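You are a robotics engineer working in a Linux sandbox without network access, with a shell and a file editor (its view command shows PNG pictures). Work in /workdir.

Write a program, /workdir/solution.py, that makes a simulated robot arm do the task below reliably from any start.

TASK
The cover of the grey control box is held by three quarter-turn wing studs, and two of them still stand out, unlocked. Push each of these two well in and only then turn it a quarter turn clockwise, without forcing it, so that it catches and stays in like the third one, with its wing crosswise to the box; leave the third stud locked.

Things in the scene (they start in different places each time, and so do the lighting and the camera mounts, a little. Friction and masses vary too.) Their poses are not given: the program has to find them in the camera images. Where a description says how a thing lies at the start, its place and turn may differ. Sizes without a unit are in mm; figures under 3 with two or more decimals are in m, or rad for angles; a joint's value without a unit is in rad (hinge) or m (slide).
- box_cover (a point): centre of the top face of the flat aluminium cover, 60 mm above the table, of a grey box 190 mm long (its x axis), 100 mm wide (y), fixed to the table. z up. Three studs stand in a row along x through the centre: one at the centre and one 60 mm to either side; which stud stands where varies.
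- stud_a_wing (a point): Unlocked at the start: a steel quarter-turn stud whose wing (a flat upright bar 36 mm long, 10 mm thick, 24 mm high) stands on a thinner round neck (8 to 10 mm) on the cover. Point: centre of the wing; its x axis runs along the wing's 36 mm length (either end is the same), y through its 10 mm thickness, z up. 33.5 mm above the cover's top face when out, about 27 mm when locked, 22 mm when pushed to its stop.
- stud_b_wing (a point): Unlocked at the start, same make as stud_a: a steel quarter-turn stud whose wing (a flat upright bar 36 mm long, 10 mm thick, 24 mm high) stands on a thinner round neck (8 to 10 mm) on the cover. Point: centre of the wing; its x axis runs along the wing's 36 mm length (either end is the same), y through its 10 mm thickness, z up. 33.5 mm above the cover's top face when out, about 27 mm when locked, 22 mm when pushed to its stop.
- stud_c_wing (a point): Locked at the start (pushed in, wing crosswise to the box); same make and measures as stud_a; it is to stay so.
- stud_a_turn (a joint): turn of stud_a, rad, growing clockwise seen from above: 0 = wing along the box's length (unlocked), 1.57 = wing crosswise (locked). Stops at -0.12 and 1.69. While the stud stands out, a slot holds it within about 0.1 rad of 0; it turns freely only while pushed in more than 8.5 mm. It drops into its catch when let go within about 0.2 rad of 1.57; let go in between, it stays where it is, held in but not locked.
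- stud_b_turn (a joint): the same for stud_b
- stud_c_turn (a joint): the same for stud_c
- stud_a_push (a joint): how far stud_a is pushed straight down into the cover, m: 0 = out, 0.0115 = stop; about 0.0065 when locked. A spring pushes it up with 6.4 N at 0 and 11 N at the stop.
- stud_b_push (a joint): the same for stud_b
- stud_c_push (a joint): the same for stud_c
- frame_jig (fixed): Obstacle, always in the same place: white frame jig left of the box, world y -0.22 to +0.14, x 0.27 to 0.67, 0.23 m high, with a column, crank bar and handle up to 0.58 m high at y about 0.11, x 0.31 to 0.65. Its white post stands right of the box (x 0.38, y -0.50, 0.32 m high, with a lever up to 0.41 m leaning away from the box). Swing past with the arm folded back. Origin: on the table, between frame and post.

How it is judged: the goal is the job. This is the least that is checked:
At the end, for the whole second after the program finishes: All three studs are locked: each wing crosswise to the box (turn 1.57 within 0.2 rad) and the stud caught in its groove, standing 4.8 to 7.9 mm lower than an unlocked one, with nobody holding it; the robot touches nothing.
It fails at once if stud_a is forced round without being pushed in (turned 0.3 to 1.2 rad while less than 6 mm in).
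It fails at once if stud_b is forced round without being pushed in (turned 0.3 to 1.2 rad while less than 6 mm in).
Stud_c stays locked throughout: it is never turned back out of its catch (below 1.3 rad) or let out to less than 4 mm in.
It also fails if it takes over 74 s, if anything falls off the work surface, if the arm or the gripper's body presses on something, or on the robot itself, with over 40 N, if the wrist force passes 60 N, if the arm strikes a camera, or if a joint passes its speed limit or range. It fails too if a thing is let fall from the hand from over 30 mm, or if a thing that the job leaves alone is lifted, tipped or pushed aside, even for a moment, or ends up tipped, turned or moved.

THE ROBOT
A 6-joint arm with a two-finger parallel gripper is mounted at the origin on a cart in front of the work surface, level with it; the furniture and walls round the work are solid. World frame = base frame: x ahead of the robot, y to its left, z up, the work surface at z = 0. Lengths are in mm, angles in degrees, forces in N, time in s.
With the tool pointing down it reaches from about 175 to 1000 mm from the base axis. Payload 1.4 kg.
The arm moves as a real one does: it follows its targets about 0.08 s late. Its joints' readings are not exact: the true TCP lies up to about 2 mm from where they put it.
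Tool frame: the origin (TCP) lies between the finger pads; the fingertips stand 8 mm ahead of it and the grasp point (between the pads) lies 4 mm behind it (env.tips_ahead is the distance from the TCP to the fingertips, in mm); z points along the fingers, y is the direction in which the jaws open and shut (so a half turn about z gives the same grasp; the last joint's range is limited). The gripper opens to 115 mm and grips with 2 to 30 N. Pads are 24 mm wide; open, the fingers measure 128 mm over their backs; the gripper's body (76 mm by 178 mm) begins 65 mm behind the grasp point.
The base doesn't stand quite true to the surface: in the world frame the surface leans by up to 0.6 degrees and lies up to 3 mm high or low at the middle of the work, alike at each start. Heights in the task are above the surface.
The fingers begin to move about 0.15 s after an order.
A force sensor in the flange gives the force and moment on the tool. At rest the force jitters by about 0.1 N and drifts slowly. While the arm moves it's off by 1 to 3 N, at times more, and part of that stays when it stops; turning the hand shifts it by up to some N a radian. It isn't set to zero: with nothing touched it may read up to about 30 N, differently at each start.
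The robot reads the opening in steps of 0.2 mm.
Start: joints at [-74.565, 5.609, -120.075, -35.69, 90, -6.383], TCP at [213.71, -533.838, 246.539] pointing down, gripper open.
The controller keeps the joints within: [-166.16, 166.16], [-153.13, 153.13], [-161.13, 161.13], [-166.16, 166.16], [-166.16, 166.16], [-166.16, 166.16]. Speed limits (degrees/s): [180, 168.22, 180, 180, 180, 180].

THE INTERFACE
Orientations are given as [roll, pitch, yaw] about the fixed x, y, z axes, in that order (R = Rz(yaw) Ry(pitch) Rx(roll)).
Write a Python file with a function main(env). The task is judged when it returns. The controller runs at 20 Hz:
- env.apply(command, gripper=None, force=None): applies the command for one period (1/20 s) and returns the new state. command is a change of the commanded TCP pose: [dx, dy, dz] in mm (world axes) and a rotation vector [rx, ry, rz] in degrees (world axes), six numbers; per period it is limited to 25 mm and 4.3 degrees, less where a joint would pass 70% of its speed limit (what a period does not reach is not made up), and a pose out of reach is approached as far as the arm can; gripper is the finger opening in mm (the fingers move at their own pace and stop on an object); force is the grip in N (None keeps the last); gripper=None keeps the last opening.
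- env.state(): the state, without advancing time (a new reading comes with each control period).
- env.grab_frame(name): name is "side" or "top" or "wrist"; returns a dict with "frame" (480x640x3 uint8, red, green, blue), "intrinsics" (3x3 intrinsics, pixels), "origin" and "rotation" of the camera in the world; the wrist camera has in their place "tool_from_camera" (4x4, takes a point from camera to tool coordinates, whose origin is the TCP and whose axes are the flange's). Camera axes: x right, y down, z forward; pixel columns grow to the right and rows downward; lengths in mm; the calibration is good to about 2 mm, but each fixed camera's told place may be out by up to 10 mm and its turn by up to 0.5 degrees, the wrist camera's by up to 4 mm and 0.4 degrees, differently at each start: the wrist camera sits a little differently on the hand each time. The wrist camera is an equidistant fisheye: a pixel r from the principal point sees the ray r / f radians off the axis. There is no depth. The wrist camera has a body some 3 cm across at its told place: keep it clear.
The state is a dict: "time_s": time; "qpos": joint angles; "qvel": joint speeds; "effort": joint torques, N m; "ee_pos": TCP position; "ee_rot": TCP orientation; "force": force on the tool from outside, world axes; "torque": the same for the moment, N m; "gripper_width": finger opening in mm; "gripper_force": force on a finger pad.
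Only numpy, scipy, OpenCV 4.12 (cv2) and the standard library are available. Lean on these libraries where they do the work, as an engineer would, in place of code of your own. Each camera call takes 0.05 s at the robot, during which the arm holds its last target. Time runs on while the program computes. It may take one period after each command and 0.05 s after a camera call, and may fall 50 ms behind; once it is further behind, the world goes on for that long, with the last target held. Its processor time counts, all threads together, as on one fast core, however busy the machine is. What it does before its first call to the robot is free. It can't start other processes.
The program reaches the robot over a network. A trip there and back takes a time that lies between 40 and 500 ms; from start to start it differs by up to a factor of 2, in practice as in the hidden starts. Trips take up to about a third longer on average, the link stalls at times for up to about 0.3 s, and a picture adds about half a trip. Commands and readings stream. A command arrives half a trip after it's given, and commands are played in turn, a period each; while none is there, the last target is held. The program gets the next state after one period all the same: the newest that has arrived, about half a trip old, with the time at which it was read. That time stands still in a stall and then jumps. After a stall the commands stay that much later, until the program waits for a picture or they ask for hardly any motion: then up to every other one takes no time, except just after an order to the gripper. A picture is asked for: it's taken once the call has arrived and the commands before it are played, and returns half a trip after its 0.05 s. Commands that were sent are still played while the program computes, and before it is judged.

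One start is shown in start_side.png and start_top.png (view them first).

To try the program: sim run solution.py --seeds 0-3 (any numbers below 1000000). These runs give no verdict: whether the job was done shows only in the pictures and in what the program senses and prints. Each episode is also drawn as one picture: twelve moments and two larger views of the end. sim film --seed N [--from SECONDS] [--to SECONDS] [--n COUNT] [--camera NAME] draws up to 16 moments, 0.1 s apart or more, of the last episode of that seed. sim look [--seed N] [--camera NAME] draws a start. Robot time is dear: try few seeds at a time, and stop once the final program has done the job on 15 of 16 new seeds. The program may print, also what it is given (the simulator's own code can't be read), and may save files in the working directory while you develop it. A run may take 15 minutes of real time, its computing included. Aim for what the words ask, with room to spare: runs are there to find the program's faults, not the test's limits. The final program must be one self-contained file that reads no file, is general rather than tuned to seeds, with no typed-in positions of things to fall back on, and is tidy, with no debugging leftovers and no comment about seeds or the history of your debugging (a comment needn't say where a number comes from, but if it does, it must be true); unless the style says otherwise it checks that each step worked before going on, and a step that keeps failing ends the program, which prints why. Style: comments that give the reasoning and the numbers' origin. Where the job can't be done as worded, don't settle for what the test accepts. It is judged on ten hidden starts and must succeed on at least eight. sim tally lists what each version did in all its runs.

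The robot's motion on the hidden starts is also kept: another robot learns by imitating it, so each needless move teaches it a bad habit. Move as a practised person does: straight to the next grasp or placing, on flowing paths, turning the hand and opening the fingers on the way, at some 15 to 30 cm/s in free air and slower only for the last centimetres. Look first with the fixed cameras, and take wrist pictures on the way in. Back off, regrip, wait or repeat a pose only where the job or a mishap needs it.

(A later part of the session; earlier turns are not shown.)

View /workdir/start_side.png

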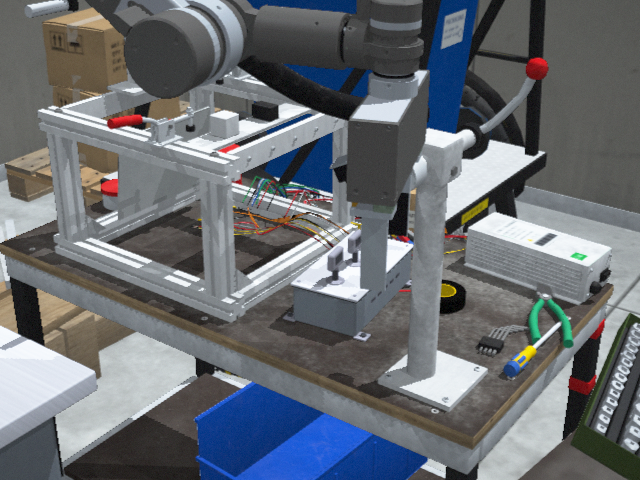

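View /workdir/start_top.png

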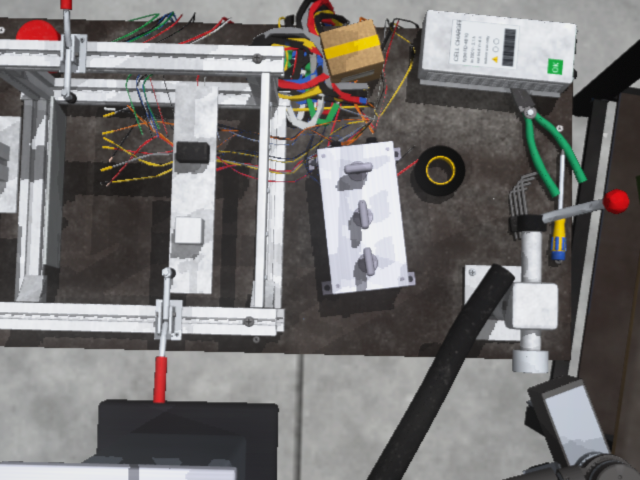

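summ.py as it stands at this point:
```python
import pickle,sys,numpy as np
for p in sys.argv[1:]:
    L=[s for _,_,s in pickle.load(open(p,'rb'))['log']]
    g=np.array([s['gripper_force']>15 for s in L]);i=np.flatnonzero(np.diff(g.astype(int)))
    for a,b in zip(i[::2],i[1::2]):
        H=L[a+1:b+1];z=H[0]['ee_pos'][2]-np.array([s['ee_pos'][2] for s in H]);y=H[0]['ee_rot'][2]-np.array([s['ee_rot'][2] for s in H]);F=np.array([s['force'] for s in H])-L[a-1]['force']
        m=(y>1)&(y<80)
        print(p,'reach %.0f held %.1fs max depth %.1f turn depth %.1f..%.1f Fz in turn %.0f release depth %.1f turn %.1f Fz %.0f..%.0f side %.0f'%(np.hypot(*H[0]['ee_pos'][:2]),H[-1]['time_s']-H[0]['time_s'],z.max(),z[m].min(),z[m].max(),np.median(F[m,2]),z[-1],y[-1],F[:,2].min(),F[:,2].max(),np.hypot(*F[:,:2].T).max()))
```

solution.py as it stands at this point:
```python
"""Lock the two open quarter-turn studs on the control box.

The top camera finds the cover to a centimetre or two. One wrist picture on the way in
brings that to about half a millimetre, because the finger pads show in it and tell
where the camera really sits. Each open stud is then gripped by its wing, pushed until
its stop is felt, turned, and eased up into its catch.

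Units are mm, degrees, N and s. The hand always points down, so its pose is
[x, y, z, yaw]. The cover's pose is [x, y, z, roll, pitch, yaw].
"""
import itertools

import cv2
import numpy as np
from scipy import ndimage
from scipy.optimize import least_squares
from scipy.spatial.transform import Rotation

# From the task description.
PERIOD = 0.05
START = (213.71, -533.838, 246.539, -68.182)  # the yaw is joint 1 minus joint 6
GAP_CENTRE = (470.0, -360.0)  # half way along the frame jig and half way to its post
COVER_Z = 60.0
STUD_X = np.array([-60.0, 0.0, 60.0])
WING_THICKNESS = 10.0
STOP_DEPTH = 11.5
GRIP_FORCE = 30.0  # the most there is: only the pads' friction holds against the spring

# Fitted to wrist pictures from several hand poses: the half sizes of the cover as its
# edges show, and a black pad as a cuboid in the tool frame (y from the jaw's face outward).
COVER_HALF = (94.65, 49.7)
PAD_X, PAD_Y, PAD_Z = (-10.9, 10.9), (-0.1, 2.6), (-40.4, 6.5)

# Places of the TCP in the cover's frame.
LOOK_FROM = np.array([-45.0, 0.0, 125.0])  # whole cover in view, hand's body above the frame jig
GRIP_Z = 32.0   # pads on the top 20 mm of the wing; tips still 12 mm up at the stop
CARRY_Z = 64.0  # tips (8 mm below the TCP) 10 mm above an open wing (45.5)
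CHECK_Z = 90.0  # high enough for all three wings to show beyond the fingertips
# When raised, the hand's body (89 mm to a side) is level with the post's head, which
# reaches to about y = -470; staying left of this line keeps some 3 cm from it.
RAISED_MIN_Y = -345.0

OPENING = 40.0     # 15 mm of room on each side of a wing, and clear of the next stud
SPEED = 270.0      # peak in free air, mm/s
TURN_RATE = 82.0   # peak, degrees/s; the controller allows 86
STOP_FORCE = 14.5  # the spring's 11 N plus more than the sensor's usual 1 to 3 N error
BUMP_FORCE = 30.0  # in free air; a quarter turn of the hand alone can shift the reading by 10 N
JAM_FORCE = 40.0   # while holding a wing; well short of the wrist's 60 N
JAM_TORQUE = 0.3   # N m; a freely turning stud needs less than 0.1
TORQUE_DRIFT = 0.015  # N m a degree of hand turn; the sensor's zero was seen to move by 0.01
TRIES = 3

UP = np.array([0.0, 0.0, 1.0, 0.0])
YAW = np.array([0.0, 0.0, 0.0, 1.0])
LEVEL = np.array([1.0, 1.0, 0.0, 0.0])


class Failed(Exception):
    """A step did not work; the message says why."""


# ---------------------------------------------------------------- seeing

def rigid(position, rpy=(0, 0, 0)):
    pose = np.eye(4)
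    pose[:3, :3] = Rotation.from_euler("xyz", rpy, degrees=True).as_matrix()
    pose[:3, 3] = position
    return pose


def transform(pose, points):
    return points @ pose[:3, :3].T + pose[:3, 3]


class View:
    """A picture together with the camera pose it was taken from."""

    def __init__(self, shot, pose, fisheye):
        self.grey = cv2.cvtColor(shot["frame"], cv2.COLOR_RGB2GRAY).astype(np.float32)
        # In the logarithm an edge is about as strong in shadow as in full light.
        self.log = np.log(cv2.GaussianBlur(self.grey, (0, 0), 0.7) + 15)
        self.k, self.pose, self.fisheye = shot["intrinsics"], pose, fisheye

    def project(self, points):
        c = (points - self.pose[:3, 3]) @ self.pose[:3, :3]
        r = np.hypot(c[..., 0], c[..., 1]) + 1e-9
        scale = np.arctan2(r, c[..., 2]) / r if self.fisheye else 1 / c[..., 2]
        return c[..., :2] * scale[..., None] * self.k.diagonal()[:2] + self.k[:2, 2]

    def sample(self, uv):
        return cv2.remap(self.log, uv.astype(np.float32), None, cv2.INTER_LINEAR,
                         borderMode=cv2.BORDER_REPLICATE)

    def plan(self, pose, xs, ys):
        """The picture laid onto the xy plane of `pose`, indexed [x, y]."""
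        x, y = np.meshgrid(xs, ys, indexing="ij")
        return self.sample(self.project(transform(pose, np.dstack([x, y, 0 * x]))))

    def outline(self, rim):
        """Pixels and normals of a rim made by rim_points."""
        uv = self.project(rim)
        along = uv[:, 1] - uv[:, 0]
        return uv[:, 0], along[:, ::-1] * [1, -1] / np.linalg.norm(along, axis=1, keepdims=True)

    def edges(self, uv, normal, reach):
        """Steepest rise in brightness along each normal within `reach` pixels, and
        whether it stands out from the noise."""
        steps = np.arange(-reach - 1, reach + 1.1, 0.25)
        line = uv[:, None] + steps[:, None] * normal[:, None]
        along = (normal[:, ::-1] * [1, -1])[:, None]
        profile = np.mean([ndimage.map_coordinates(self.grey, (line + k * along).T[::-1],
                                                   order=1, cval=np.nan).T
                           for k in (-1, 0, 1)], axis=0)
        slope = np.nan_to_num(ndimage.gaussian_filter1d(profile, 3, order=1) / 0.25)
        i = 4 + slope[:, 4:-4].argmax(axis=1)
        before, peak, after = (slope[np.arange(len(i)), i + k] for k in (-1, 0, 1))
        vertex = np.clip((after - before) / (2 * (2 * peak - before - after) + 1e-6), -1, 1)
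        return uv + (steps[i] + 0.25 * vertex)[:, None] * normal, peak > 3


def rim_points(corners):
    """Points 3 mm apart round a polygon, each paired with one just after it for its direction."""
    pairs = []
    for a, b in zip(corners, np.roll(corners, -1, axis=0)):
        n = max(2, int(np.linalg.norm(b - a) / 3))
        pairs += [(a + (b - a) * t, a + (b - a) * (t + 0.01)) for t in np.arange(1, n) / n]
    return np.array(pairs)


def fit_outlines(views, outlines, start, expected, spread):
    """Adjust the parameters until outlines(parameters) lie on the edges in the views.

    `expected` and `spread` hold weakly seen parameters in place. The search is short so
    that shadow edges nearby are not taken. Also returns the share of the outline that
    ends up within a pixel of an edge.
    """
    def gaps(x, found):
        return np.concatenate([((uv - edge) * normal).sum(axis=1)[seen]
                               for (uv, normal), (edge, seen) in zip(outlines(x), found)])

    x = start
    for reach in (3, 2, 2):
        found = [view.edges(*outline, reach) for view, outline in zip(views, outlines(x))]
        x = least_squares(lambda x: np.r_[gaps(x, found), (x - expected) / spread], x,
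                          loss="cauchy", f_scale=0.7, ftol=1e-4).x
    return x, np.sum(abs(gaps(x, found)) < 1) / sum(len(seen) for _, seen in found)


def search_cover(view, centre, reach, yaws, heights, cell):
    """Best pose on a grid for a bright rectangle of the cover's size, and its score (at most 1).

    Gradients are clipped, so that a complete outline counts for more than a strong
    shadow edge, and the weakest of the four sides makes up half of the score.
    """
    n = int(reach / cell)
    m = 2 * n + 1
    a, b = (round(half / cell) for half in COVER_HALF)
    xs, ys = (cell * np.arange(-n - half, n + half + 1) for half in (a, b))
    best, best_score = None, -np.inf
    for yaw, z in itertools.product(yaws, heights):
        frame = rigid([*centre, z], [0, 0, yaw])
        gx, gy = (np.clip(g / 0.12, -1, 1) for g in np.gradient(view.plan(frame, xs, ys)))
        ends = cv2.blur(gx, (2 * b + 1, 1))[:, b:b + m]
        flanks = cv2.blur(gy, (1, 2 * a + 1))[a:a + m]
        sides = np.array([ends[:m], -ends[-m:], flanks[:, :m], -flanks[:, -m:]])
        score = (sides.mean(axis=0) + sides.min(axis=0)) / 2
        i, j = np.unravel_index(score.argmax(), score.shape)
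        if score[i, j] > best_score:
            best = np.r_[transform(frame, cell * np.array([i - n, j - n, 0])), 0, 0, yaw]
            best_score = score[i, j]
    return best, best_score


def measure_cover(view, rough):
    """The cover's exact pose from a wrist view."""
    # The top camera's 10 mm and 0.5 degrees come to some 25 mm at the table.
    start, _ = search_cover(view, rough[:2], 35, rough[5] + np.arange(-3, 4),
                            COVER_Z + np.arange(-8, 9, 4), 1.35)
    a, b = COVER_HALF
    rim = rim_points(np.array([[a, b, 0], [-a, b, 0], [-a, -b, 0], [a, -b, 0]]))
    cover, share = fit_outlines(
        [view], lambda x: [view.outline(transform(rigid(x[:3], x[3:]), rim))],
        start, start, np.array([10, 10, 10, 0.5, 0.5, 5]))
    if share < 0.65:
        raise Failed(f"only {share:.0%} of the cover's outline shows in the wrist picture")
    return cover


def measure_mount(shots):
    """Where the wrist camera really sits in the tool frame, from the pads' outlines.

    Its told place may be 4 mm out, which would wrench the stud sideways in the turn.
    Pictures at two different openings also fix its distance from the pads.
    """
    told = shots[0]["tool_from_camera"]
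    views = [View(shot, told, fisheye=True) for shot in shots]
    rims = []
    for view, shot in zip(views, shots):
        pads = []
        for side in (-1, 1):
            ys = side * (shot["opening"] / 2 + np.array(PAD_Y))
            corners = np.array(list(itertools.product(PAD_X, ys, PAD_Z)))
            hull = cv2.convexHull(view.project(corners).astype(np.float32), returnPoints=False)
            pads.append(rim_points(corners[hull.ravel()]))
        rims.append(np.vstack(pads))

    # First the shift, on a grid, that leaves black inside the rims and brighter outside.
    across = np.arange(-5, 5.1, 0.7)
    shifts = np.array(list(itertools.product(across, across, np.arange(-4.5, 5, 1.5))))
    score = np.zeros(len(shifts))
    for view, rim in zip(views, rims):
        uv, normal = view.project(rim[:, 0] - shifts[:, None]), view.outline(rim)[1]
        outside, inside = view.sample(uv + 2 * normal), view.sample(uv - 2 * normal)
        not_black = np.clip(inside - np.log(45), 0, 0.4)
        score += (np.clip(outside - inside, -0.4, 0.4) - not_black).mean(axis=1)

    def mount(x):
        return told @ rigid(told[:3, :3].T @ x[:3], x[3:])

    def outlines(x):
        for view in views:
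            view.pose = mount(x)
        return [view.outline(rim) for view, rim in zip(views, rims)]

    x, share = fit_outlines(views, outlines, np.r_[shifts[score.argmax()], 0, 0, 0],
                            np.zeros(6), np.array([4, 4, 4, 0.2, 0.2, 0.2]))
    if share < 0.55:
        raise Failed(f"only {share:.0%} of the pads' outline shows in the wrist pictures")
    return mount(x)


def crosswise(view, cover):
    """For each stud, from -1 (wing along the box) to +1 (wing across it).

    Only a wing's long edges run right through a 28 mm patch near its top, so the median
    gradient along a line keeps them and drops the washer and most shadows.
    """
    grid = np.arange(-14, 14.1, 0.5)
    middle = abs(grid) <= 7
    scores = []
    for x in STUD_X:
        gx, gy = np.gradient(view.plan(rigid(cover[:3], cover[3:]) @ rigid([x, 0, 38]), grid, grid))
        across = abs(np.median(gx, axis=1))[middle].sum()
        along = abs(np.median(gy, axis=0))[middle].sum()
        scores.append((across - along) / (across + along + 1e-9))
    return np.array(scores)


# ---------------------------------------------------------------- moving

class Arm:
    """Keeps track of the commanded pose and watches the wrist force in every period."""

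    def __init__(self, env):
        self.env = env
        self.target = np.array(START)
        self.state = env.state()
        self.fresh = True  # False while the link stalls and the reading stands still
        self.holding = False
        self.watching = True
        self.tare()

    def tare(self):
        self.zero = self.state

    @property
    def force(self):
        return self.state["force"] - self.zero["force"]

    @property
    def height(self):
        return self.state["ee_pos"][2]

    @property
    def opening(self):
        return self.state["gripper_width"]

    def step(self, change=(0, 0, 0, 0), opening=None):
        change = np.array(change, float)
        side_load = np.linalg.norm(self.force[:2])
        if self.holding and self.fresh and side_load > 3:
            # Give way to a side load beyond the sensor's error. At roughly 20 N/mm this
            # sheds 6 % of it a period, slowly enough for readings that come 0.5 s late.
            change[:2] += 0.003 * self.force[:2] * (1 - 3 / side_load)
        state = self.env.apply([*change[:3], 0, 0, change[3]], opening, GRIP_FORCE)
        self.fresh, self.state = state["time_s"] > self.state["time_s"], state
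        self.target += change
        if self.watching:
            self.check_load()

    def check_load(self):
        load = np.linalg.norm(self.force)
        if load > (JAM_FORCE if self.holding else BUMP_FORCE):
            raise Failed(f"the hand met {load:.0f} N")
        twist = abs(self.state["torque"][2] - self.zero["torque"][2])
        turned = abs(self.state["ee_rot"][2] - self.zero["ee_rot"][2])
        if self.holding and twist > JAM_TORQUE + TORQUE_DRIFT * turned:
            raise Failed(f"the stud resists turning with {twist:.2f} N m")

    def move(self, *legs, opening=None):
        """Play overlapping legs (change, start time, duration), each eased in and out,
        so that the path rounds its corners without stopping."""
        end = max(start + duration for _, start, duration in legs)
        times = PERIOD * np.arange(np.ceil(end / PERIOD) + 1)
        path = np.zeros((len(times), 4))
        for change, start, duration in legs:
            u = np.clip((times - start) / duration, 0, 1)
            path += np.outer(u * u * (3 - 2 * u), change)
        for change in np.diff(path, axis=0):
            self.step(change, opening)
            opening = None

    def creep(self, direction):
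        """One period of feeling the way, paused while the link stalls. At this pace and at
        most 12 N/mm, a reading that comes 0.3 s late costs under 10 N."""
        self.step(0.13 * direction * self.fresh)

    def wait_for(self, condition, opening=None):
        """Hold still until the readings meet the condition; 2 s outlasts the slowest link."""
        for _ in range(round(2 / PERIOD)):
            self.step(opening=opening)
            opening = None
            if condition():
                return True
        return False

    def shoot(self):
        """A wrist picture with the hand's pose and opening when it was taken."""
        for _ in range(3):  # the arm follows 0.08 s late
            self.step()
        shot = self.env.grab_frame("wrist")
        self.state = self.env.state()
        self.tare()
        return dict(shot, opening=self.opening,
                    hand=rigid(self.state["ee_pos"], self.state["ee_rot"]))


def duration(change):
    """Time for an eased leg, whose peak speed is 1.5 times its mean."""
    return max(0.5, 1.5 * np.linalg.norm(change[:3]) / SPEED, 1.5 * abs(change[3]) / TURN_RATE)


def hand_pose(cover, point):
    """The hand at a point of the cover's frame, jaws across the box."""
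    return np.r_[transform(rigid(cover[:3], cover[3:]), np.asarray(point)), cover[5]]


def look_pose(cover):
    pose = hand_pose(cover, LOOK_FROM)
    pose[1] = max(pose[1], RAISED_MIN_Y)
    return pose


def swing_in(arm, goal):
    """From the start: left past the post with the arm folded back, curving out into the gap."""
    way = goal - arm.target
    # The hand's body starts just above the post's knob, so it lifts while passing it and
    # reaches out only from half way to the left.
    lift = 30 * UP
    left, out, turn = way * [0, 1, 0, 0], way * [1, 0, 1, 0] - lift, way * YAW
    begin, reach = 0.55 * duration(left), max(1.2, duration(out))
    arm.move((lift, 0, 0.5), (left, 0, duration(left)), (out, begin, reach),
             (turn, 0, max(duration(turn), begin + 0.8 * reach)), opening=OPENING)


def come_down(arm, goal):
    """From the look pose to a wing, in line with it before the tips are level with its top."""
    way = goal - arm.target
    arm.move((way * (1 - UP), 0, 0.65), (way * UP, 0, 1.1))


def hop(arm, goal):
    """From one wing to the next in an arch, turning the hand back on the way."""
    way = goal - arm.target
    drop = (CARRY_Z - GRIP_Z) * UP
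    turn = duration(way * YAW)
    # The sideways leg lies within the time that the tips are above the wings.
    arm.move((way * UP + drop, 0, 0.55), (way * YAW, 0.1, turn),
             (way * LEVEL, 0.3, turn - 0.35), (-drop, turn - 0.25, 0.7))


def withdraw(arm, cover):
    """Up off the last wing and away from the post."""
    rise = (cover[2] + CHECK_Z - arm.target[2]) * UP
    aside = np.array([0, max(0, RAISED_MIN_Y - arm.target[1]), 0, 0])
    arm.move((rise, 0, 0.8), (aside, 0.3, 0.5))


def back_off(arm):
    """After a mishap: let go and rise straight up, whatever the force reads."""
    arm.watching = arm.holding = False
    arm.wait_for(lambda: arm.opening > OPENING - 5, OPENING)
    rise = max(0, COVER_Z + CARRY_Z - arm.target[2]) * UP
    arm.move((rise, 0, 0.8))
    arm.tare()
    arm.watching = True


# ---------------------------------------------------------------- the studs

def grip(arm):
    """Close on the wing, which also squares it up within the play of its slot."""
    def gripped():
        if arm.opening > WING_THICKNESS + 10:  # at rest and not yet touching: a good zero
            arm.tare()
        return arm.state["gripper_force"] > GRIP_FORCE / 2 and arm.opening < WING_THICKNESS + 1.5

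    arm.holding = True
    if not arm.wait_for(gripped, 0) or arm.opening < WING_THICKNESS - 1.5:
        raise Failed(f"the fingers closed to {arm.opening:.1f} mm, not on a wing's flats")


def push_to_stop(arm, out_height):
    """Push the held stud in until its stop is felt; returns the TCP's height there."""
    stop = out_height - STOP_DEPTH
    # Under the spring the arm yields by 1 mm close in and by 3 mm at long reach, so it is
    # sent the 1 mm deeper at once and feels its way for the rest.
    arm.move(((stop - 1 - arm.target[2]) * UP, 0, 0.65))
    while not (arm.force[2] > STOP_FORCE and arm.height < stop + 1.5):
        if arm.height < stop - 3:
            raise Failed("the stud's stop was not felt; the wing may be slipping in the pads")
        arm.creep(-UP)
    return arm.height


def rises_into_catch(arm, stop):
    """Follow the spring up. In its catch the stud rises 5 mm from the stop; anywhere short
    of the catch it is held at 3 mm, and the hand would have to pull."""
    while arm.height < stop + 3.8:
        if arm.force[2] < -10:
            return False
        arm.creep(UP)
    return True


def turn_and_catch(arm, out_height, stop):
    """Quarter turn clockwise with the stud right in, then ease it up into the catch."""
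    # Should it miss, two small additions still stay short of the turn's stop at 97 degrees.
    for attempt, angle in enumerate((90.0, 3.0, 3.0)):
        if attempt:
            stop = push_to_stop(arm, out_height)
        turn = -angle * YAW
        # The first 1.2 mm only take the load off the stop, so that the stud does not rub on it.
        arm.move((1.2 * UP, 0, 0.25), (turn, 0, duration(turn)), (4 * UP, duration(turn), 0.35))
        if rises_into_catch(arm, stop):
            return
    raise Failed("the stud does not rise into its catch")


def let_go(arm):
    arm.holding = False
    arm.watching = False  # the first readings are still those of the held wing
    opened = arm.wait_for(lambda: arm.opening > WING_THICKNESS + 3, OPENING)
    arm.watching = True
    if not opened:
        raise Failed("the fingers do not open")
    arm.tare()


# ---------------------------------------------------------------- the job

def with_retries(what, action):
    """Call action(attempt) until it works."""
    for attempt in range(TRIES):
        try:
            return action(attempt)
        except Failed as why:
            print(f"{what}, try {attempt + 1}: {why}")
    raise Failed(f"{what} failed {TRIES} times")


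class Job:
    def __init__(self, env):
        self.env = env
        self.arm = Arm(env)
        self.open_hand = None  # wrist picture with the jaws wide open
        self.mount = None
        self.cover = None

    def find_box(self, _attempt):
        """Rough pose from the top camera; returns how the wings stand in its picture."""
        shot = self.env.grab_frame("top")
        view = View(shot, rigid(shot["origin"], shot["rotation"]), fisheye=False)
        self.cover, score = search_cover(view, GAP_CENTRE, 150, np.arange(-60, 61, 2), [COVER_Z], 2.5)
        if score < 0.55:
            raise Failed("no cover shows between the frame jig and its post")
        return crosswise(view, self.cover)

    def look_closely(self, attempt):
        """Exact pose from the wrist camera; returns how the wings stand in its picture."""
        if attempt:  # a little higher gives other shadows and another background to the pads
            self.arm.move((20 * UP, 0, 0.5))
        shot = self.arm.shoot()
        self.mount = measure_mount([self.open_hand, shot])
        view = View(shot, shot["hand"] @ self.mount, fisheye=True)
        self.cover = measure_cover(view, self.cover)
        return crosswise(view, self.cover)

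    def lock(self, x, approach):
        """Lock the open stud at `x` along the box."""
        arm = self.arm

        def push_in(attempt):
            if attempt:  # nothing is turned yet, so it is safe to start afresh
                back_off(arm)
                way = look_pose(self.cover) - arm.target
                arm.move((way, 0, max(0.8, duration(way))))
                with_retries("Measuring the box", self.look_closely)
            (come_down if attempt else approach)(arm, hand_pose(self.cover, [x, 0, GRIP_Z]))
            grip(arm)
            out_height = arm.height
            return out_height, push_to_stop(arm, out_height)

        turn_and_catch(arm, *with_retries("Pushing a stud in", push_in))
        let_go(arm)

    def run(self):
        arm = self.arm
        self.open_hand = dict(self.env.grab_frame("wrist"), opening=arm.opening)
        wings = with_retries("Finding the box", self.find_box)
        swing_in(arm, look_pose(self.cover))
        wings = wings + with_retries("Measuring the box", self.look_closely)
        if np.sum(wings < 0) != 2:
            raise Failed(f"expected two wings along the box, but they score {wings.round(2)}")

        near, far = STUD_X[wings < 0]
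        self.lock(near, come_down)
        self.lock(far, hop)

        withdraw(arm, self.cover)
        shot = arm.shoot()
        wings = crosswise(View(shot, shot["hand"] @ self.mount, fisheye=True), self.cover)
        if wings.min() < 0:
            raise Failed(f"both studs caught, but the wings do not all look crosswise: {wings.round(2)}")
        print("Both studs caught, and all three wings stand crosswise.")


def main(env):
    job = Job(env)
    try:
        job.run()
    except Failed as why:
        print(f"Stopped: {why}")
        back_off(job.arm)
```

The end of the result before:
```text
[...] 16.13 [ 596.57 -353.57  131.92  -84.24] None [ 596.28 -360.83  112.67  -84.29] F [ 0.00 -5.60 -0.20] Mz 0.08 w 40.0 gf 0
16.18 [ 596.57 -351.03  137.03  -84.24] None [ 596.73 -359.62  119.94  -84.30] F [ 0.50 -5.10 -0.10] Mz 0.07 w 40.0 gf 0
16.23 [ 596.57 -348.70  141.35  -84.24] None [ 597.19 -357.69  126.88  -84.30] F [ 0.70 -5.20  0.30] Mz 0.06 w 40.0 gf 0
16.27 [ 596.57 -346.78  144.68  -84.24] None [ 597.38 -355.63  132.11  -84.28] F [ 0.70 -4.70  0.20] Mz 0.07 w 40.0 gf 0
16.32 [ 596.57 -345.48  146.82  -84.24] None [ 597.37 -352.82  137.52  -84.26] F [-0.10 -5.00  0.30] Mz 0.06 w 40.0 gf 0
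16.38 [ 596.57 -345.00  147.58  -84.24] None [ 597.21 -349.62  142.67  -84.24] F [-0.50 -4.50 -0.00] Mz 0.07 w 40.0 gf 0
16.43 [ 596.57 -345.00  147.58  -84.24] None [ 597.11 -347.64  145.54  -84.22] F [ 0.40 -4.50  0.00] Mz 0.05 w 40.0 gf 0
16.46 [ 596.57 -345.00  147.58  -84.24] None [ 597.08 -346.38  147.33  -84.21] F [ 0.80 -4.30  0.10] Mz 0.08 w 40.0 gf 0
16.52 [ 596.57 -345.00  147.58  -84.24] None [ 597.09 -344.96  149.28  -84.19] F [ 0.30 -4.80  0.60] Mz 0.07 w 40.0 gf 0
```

```bash
cd /workdir; sed -e 's/\[x, 0, GRIP_Z\]/[x, 0, GRIP_Z + (30 if attempt == 0 and approach is hop else 0)]/' -e 's/(90.0, 3.0, 3.0)/(75.0, 15.0, 3.0)/' solution.py | cat - wrap.py > mishap.py; sim run mishap.py --seeds 4 | tee o.txt; python3 summ.py $(grep -o 'd/r.*pkl' o.txt)
```

```text
seed 4: ran (27.62 s, 0.42 s of it while the program computed)
  peaks (forces smoothed over 0.04 s; joint_speed as a share of its limit): {'wrist_N': 29.53, 'joint_speed': 0.45}
  printed:
    search [ 433.86 -329.68   60.      0.      0.     18.  ] 0.94
    wings [ 0.93 -0.94 -0.92]
    fit [-0.17  1.49 -2.78  0.07  0.06  0.2 ] 0.96
    search [ 442.37 -334.02   60.      0.      0.     18.  ] 0.92
    fit [ 442.36 -333.58   58.65   -0.14    0.37   17.82] 0.98
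    wings [ 0.93 -0.97 -0.97]
    Pushing a stud in, try 1: the fingers closed to 0.4 mm, not on a wing's flats
    fit [-0.17  1.49 -2.78  0.07  0.06  0.2 ] 0.96
    search [ 440.66 -332.71   52.      0.      0.     17.82] 0.91
    fit [ 441.27 -332.31   55.05    0.12    0.4    17.87] 0.98
    wings [ 0.88  0.98 -0.97]
    wings [0.97 0.77 0.91]
    Both studs caught, and all three wings stand crosswise.
    d/r138121.pkl
seed 4 drawn, picture: /workdir/pics/film_16_4.png
1 run
d/r138121.pkl reach 554 held 5.8s max depth 11.6 turn depth 8.0..11.6 Fz in turn 11 release depth 7.1 turn 90.0 Fz -13..25 side 18
d/r138121.pkl reach 590 held 6.4s max depth 11.9 turn depth 8.4..11.9 Fz in turn 11 release depth 7.6 turn 90.0 Fz -18..19 side 16
```

```bash
cd /workdir; python3 - <<'E'
s=open('solution.py').read()
a='''        for _ in range(3):  # the arm follows 0.08 s late
            self.step()
'''
assert a in s
s=s.replace(a,'''        # The pose is read a little after the picture, so the arm must have come to rest.
        for _ in range(6):
            self.step()
''').replace("brings that to about half a millimetre,","brings that to about a millimetre,")
open('solution.py','w').write(s)
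E
sed -n '235,520p' solution.py; sim run solution.py --seeds 1000-1003
```

```text
    Only a wing's long edges run right through a 28 mm patch near its top, so the median
    gradient along a line keeps them and drops the washer and most shadows.
    """
    grid = np.arange(-14, 14.1, 0.5)
    middle = abs(grid) <= 7
    scores = []
    for x in STUD_X:
        gx, gy = np.gradient(view.plan(rigid(cover[:3], cover[3:]) @ rigid([x, 0, 38]), grid, grid))
        across = abs(np.median(gx, axis=1))[middle].sum()
        along = abs(np.median(gy, axis=0))[middle].sum()
        scores.append((across - along) / (across + along + 1e-9))
    return np.array(scores)


# ---------------------------------------------------------------- moving

class Arm:
    """Keeps track of the commanded pose and watches the wrist force in every period."""

    def __init__(self, env):
        self.env = env
        self.target = np.array(START)
        self.state = env.state()
        self.fresh = True  # False while the link stalls and the reading stands still
        self.holding = False
        self.watching = True
        self.tare()

    def tare(self):
        self.zero = self.state

    @property
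    def force(self):
        return self.state["force"] - self.zero["force"]

    @property
    def height(self):
        return self.state["ee_pos"][2]

    @property
    def opening(self):
        return self.state["gripper_width"]

    def step(self, change=(0, 0, 0, 0), opening=None):
        change = np.array(change, float)
        side_load = np.linalg.norm(self.force[:2])
        if self.holding and self.fresh and side_load > 3:
            # Give way to a side load beyond the sensor's error. At roughly 20 N/mm this
            # sheds 6 % of it a period, slowly enough for readings that come 0.5 s late.
            change[:2] += 0.003 * self.force[:2] * (1 - 3 / side_load)
        state = self.env.apply([*change[:3], 0, 0, change[3]], opening, GRIP_FORCE)
        self.fresh, self.state = state["time_s"] > self.state["time_s"], state
        self.target += change
        if self.watching:
            self.check_load()

    def check_load(self):
        load = np.linalg.norm(self.force)
        if load > (JAM_FORCE if self.holding else BUMP_FORCE):
            raise Failed(f"the hand met {load:.0f} N")
        twist = abs(self.state["torque"][2] - self.zero["torque"][2])
        turned = abs(self.state["ee_rot"][2] - self.zero["ee_rot"][2])
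        if self.holding and twist > JAM_TORQUE + TORQUE_DRIFT * turned:
            raise Failed(f"the stud resists turning with {twist:.2f} N m")

    def move(self, *legs, opening=None):
        """Play overlapping legs (change, start time, duration), each eased in and out,
        so that the path rounds its corners without stopping."""
        end = max(start + duration for _, start, duration in legs)
        times = PERIOD * np.arange(np.ceil(end / PERIOD) + 1)
        path = np.zeros((len(times), 4))
        for change, start, duration in legs:
            u = np.clip((times - start) / duration, 0, 1)
            path += np.outer(u * u * (3 - 2 * u), change)
        for change in np.diff(path, axis=0):
            self.step(change, opening)
            opening = None

    def creep(self, direction):
        """One period of feeling the way, paused while the link stalls. At this pace and at
        most 12 N/mm, a reading that comes 0.3 s late costs under 10 N."""
        self.step(0.13 * direction * self.fresh)

    def wait_for(self, condition, opening=None):
        """Hold still until the readings meet the condition; 2 s outlasts the slowest link."""
        for _ in range(round(2 / PERIOD)):
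            self.step(opening=opening)
            opening = None
            if condition():
                return True
        return False

    def shoot(self):
        """A wrist picture with the hand's pose and opening when it was taken."""
        # The pose is read a little after the picture, so the arm must have come to rest.
        for _ in range(6):
            self.step()
        shot = self.env.grab_frame("wrist")
        self.state = self.env.state()
        self.tare()
        return dict(shot, opening=self.opening,
                    hand=rigid(self.state["ee_pos"], self.state["ee_rot"]))


def duration(change):
    """Time for an eased leg, whose peak speed is 1.5 times its mean."""
    return max(0.5, 1.5 * np.linalg.norm(change[:3]) / SPEED, 1.5 * abs(change[3]) / TURN_RATE)


def hand_pose(cover, point):
    """The hand at a point of the cover's frame, jaws across the box."""
    return np.r_[transform(rigid(cover[:3], cover[3:]), np.asarray(point)), cover[5]]


def look_pose(cover):
    pose = hand_pose(cover, LOOK_FROM)
    pose[1] = max(pose[1], RAISED_MIN_Y)
    return pose


def swing_in(arm, goal):
    """From the start: left past the post with the arm folded back, curving out into the gap."""
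    way = goal - arm.target
    # The hand's body starts just above the post's knob, so it lifts while passing it and
    # reaches out only from half way to the left.
    lift = 30 * UP
    left, out, turn = way * [0, 1, 0, 0], way * [1, 0, 1, 0] - lift, way * YAW
    begin, reach = 0.55 * duration(left), max(1.2, duration(out))
    arm.move((lift, 0, 0.5), (left, 0, duration(left)), (out, begin, reach),
             (turn, 0, max(duration(turn), begin + 0.8 * reach)), opening=OPENING)


def come_down(arm, goal):
    """From the look pose to a wing, in line with it before the tips are level with its top."""
    way = goal - arm.target
    arm.move((way * (1 - UP), 0, 0.65), (way * UP, 0, 1.1))


def hop(arm, goal):
    """From one wing to the next in an arch, turning the hand back on the way."""
    way = goal - arm.target
    drop = (CARRY_Z - GRIP_Z) * UP
    turn = duration(way * YAW)
    # The sideways leg lies within the time that the tips are above the wings.
    arm.move((way * UP + drop, 0, 0.55), (way * YAW, 0.1, turn),
             (way * LEVEL, 0.3, turn - 0.35), (-drop, turn - 0.25, 0.7))


def withdraw(arm, cover):
    """Up off the last wing and away from the post."""
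    rise = (cover[2] + CHECK_Z - arm.target[2]) * UP
    aside = np.array([0, max(0, RAISED_MIN_Y - arm.target[1]), 0, 0])
    arm.move((rise, 0, 0.8), (aside, 0.3, 0.5))


def back_off(arm):
    """After a mishap: let go and rise straight up, whatever the force reads."""
    arm.watching = arm.holding = False
    arm.wait_for(lambda: arm.opening > OPENING - 5, OPENING)
    rise = max(0, COVER_Z + CARRY_Z - arm.target[2]) * UP
    arm.move((rise, 0, 0.8))
    arm.tare()
    arm.watching = True


# ---------------------------------------------------------------- the studs

def grip(arm):
    """Close on the wing, which also squares it up within the play of its slot."""
    def gripped():
        if arm.opening > WING_THICKNESS + 10:  # at rest and not yet touching: a good zero
            arm.tare()
        return arm.state["gripper_force"] > GRIP_FORCE / 2 and arm.opening < WING_THICKNESS + 1.5

    arm.holding = True
    if not arm.wait_for(gripped, 0) or arm.opening < WING_THICKNESS - 1.5:
        raise Failed(f"the fingers closed to {arm.opening:.1f} mm, not on a wing's flats")


def push_to_stop(arm, out_height):
    """Push the held stud in until its stop is felt; returns the TCP's height there."""
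    stop = out_height - STOP_DEPTH
    # Under the spring the arm yields by 1 mm close in and by 3 mm at long reach, so it is
    # sent the 1 mm deeper at once and feels its way for the rest.
    arm.move(((stop - 1 - arm.target[2]) * UP, 0, 0.65))
    while not (arm.force[2] > STOP_FORCE and arm.height < stop + 1.5):
        if arm.height < stop - 3:
            raise Failed("the stud's stop was not felt; the wing may be slipping in the pads")
        arm.creep(-UP)
    return arm.height


def rises_into_catch(arm, stop):
    """Follow the spring up. In its catch the stud rises 5 mm from the stop; anywhere short
    of the catch it is held at 3 mm, and the hand would have to pull."""
    while arm.height < stop + 3.8:
        if arm.force[2] < -10:
            return False
        arm.creep(UP)
    return True


def turn_and_catch(arm, out_height, stop):
    """Quarter turn clockwise with the stud right in, then ease it up into the catch."""
    # Should it miss, two small additions still stay short of the turn's stop at 97 degrees.
    for attempt, angle in enumerate((90.0, 3.0, 3.0)):
        if attempt:
            stop = push_to_stop(arm, out_height)
        turn = -angle * YAW
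        # The first 1.2 mm only take the load off the stop, so that the stud does not rub on it.
        arm.move((1.2 * UP, 0, 0.25), (turn, 0, duration(turn)), (4 * UP, duration(turn), 0.35))
        if rises_into_catch(arm, stop):
            return
    raise Failed("the stud does not rise into its catch")


def let_go(arm):
    arm.holding = False
    arm.watching = False  # the first readings are still those of the held wing
    opened = arm.wait_for(lambda: arm.opening > WING_THICKNESS + 3, OPENING)
    arm.watching = True
    if not opened:
        raise Failed("the fingers do not open")
    arm.tare()


# ---------------------------------------------------------------- the job

def with_retries(what, action):
    """Call action(attempt) until it works."""
    for attempt in range(TRIES):
        try:
            return action(attempt)
        except Failed as why:
            print(f"{what}, try {attempt + 1}: {why}")
    raise Failed(f"{what} failed {TRIES} times")


class Job:
    def __init__(self, env):
        self.env = env
        self.arm = Arm(env)
        self.open_hand = None  # wrist picture with the jaws wide open
        self.mount = None
        self.cover = None

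    def find_box(self, _attempt):
        """Rough pose from the top camera; returns how the wings stand in its picture."""
        shot = self.env.grab_frame("top")
        view = View(shot, rigid(shot["origin"], shot["rotation"]), fisheye=False)
        self.cover, score = search_cover(view, GAP_CENTRE, 150, np.arange(-60, 61, 2), [COVER_Z], 2.5)
        if score < 0.55:
            raise Failed("no cover shows between the frame jig and its post")
        return crosswise(view, self.cover)

    def look_closely(self, attempt):
        """Exact pose from the wrist camera; returns how the wings stand in its picture."""
        if attempt:  # a little higher gives other shadows and another background to the pads
            self.arm.move((20 * UP, 0, 0.5))
        shot = self.arm.shoot()
        self.mount = measure_mount([self.open_hand, shot])
        view = View(shot, shot["hand"] @ self.mount, fisheye=True)
        self.cover = measure_cover(view, self.cover)
        return crosswise(view, self.cover)

    def lock(self, x, approach):
        """Lock the open stud at `x` along the box."""
        arm = self.arm

        def push_in(attempt):
            if attempt:  # nothing is turned yet, so it is safe to start afresh
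                back_off(arm)
                way = look_pose(self.cover) - arm.target
                arm.move((way, 0, max(0.8, duration(way))))
                with_retries("Measuring the box", self.look_closely)
            (come_down if attempt else approach)(arm, hand_pose(self.cover, [x, 0, GRIP_Z]))
            grip(arm)
            out_height = arm.height
            return out_height, push_to_stop(arm, out_height)

        turn_and_catch(arm, *with_retries("Pushing a stud in", push_in))
        let_go(arm)

    def run(self):
        arm = self.arm
        self.open_hand = dict(self.env.grab_frame("wrist"), opening=arm.opening)
seed 1000: ran (17.41 s, 0.18 s of it while the program computed)
  peaks (forces smoothed over 0.04 s; joint_speed as a share of its limit): {'wrist_N': 25.93, 'joint_speed': 0.45}
  printed:
    Both studs caught, and all three wings stand crosswise.
seed 1001: ran (18.22 s, 0.27 s of it while the program computed)
  peaks (forces smoothed over 0.04 s; joint_speed as a share of its limit): {'wrist_N': 25.55, 'joint_speed': 0.45}
  printed:
    Both studs caught, and all three wings stand crosswise.
seed 1002: ran (18.18 s, 0.22 s of it while the program computed)
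  peaks (forces smoothed over 0.04 s; joint_speed as a share of its limit): {'wrist_N': 26.54, 'joint_speed': 0.45}
  printed:
    Both studs caught, and all three wings stand crosswise.
seed 1003: ran (17.12 s, 0.07 s of it while the program computed)
  peaks (forces smoothed over 0.04 s; joint_speed as a share of its limit): {'wrist_N': 23.35, 'joint_speed': 0.45}
  printed:
    Both studs caught, and all three wings stand crosswise.
seed 1000 drawn, picture: /workdir/pics/film_20_1000.png
seed 1001 drawn, picture: /workdir/pics/film_20_1001.png
seed 1002 drawn, picture: /workdir/pics/film_20_1002.png
seed 1003 drawn, picture: /workdir/pics/film_20_1003.png
4 run
```

```bash
cd /workdir; sim run solution.py --seeds 1004-1009 | grep -v drawn
```

View /workdir/pics/film_20_1001.png

```text
seed 1004: ran (17.73 s, 0.13 s of it while the program computed)
  peaks (forces smoothed over 0.04 s; joint_speed as a share of its limit): {'wrist_N': 26.27, 'joint_speed': 0.45}
  printed:
    Both studs caught, and all three wings stand crosswise.
seed 1005: ran (17.97 s, 0.12 s of it while the program computed)
  peaks (forces smoothed over 0.04 s; joint_speed as a share of its limit): {'wrist_N': 24.19, 'joint_speed': 0.45}
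  printed:
    Both studs caught, and all three wings stand crosswise.
seed 1006: ran (17.39 s, 0.21 s of it while the program computed)
  peaks (forces smoothed over 0.04 s; joint_speed as a share of its limit): {'wrist_N': 21.96, 'joint_speed': 0.45}
  printed:
    Both studs caught, and all three wings stand crosswise.
seed 1007: ran (17.25 s, 0.17 s of it while the program computed)
  peaks (forces smoothed over 0.04 s; joint_speed as a share of its limit): {'wrist_N': 24.87, 'joint_speed': 0.45}
  printed:
    Both studs caught, and all three wings stand crosswise.
seed 1008: ran (18.88 s, 0.29 s of it while the program computed)
  peaks (forces smoothed over 0.04 s; joint_speed as a share of its limit): {'wrist_N': 22.85, 'joint_speed': 0.45}
  printed:
    Both studs caught, and all three wings stand crosswise.
seed 1009: ran (18.11 s, 0.17 s of it while the program computed)
  peaks (forces smoothed over 0.04 s; joint_speed as a share of its limit): {'wrist_N': 24.93, 'joint_speed': 0.45}
  printed:
    Both studs caught, and all three wings stand crosswise.
6 run
```

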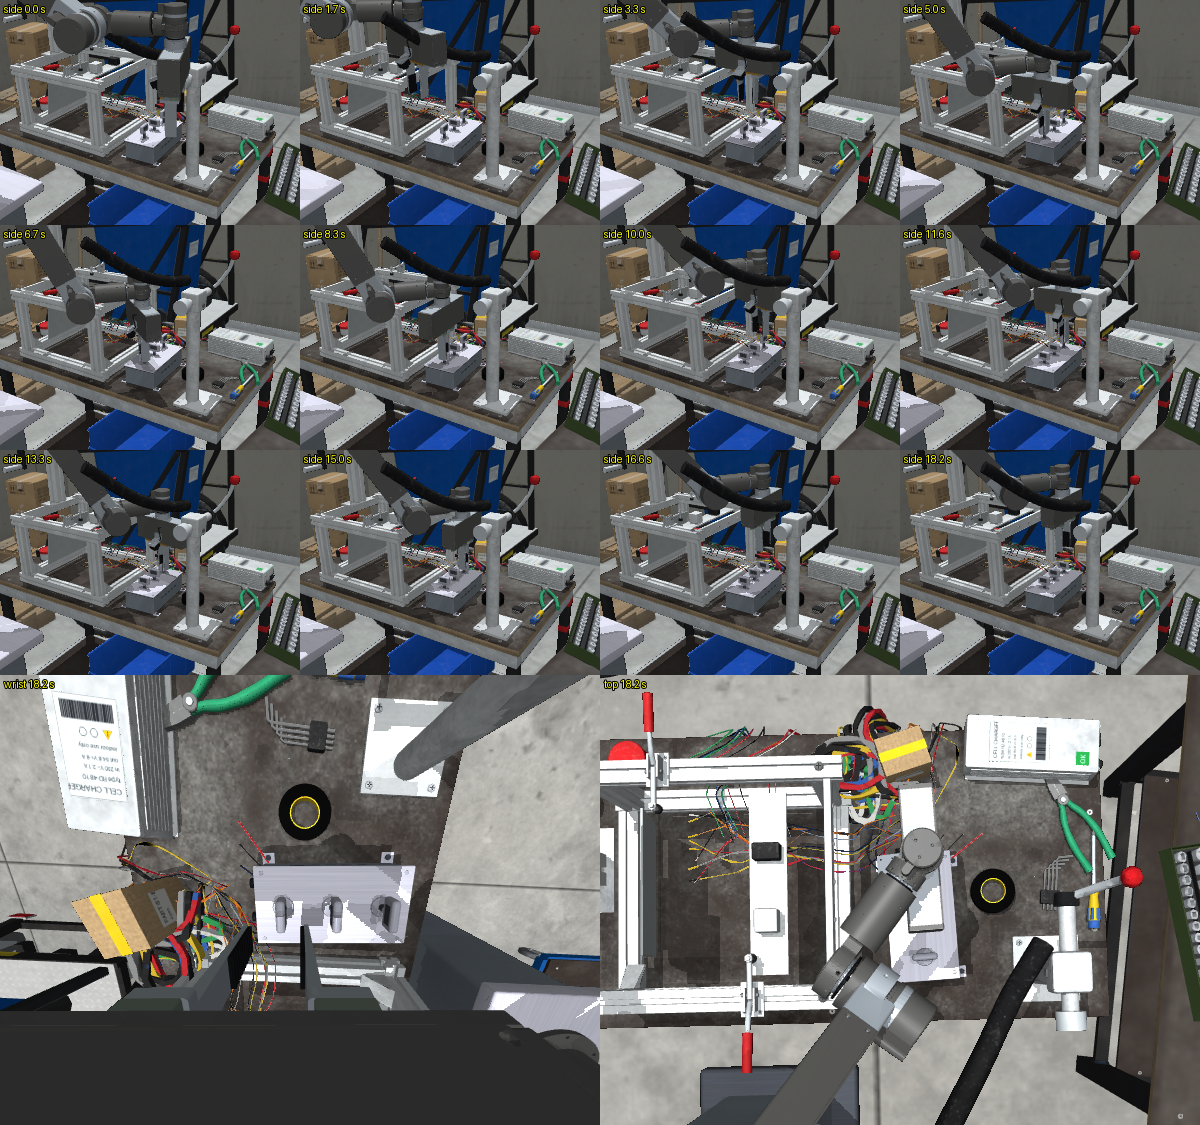

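```bash
cd /workdir; sim run solution.py --seeds 1010-1015 | grep -v drawn; python3 - <<'E'
import cv2,glob,numpy as np
o=[cv2.resize(cv2.imread(glob.glob(f'pics/film_*_{s}.png')[0])[825:975,170:450],None,fx=1.6,fy=1.6,interpolation=cv2.INTER_CUBIC) for s in range(1000,1016)]
cv2.imwrite('m.png',np.vstack([np.hstack(o[i:i+4]) for i in range(0,16,4)]))
E
sim tally
```

View /workdir/m.png

```text
seed 1010: ran (17.68 s, 0.17 s of it while the program computed)
  peaks (forces smoothed over 0.04 s; joint_speed as a share of its limit): {'wrist_N': 22.45, 'joint_speed': 0.45}
  printed:
    Both studs caught, and all three wings stand crosswise.
seed 1011: ran (18.95 s, 0.28 s of it while the program computed)
  peaks (forces smoothed over 0.04 s; joint_speed as a share of its limit): {'wrist_N': 30.56, 'joint_speed': 0.45}
  printed:
    Both studs caught, and all three wings stand crosswise.
seed 1012: ran (18.11 s, 0.23 s of it while the program computed)
  peaks (forces smoothed over 0.04 s; joint_speed as a share of its limit): {'wrist_N': 22.74, 'joint_speed': 0.45}
  printed:
    Both studs caught, and all three wings stand crosswise.
seed 1013: ran (18.0 s, 0.18 s of it while the program computed)
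  peaks (forces smoothed over 0.04 s; joint_speed as a share of its limit): {'wrist_N': 30.57, 'joint_speed': 0.45}
  printed:
    Both studs caught, and all three wings stand crosswise.
seed 1014: ran (18.67 s, 0.33 s of it while the program computed)
  peaks (forces smoothed over 0.04 s; joint_speed as a share of its limit): {'wrist_N': 23.46, 'joint_speed': 0.45}
  printed:
    Both studs caught, and all three wings stand crosswise.
seed 1015: ran (18.02 s, 0.28 s of it while the program computed)
  peaks (forces smoothed over 0.04 s; joint_speed as a share of its limit): {'wrist_N': 24.77, 'joint_speed': 0.45}
  printed:
    Both studs caught, and all three wings stand crosswise.
6 run
version 1, probe.py: 2 runs, on seeds 1-2; peak wrist force 0 N, highest fall 0 mm, largest shift of a thing to be left alone 0 mm
version 2, probe.py: 2 runs, on seeds 1-2; peak wrist force 1 N, highest fall 0 mm, largest shift of a thing to be left alone 0 mm
version 3, trial.py: 1 runs, on seeds 2; peak wrist force 24 N, highest fall 0 mm, largest shift of a thing to be left alone 0 mm
version 4, trial.py: 3 runs, on seeds 1,8,12; peak wrist force 23 N, highest fall 0 mm, largest shift of a thing to be left alone 0 mm
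version 5, trial.py: 4 runs, on seeds 6,20,23,25; peak wrist force 22 N, highest fall 0 mm, largest shift of a thing to be left alone 0 mm
version 6, trial.py: 3 runs, on seeds 22-23,25; peak wrist force 27 N, highest fall 0 mm, largest shift of a thing to be left alone 0 mm
version 7, mishap.py: 1 runs, on seeds 4; peak wrist force 30 N, highest fall 0 mm, largest shift of a thing to be left alone 0 mm
version 8, solution.py as it stands: 16 runs, on seeds 1000-1015; peak wrist force 31 N, highest fall 0 mm, largest shift of a thing to be left alone 0 mm
```

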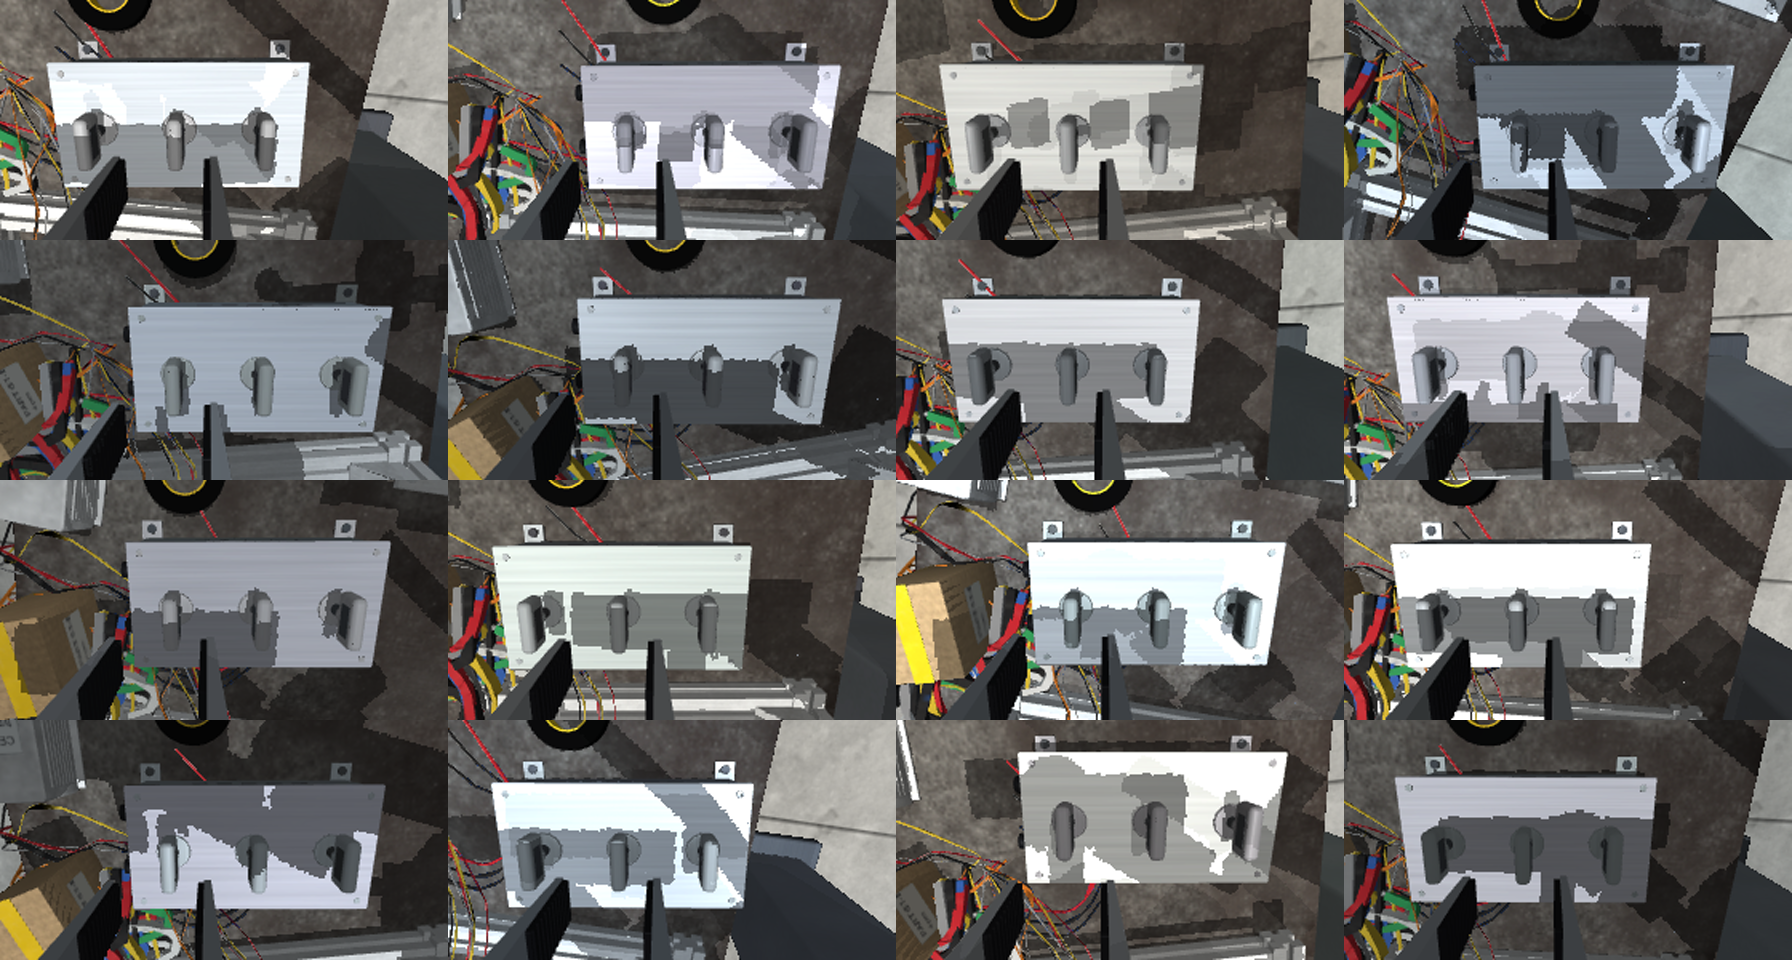

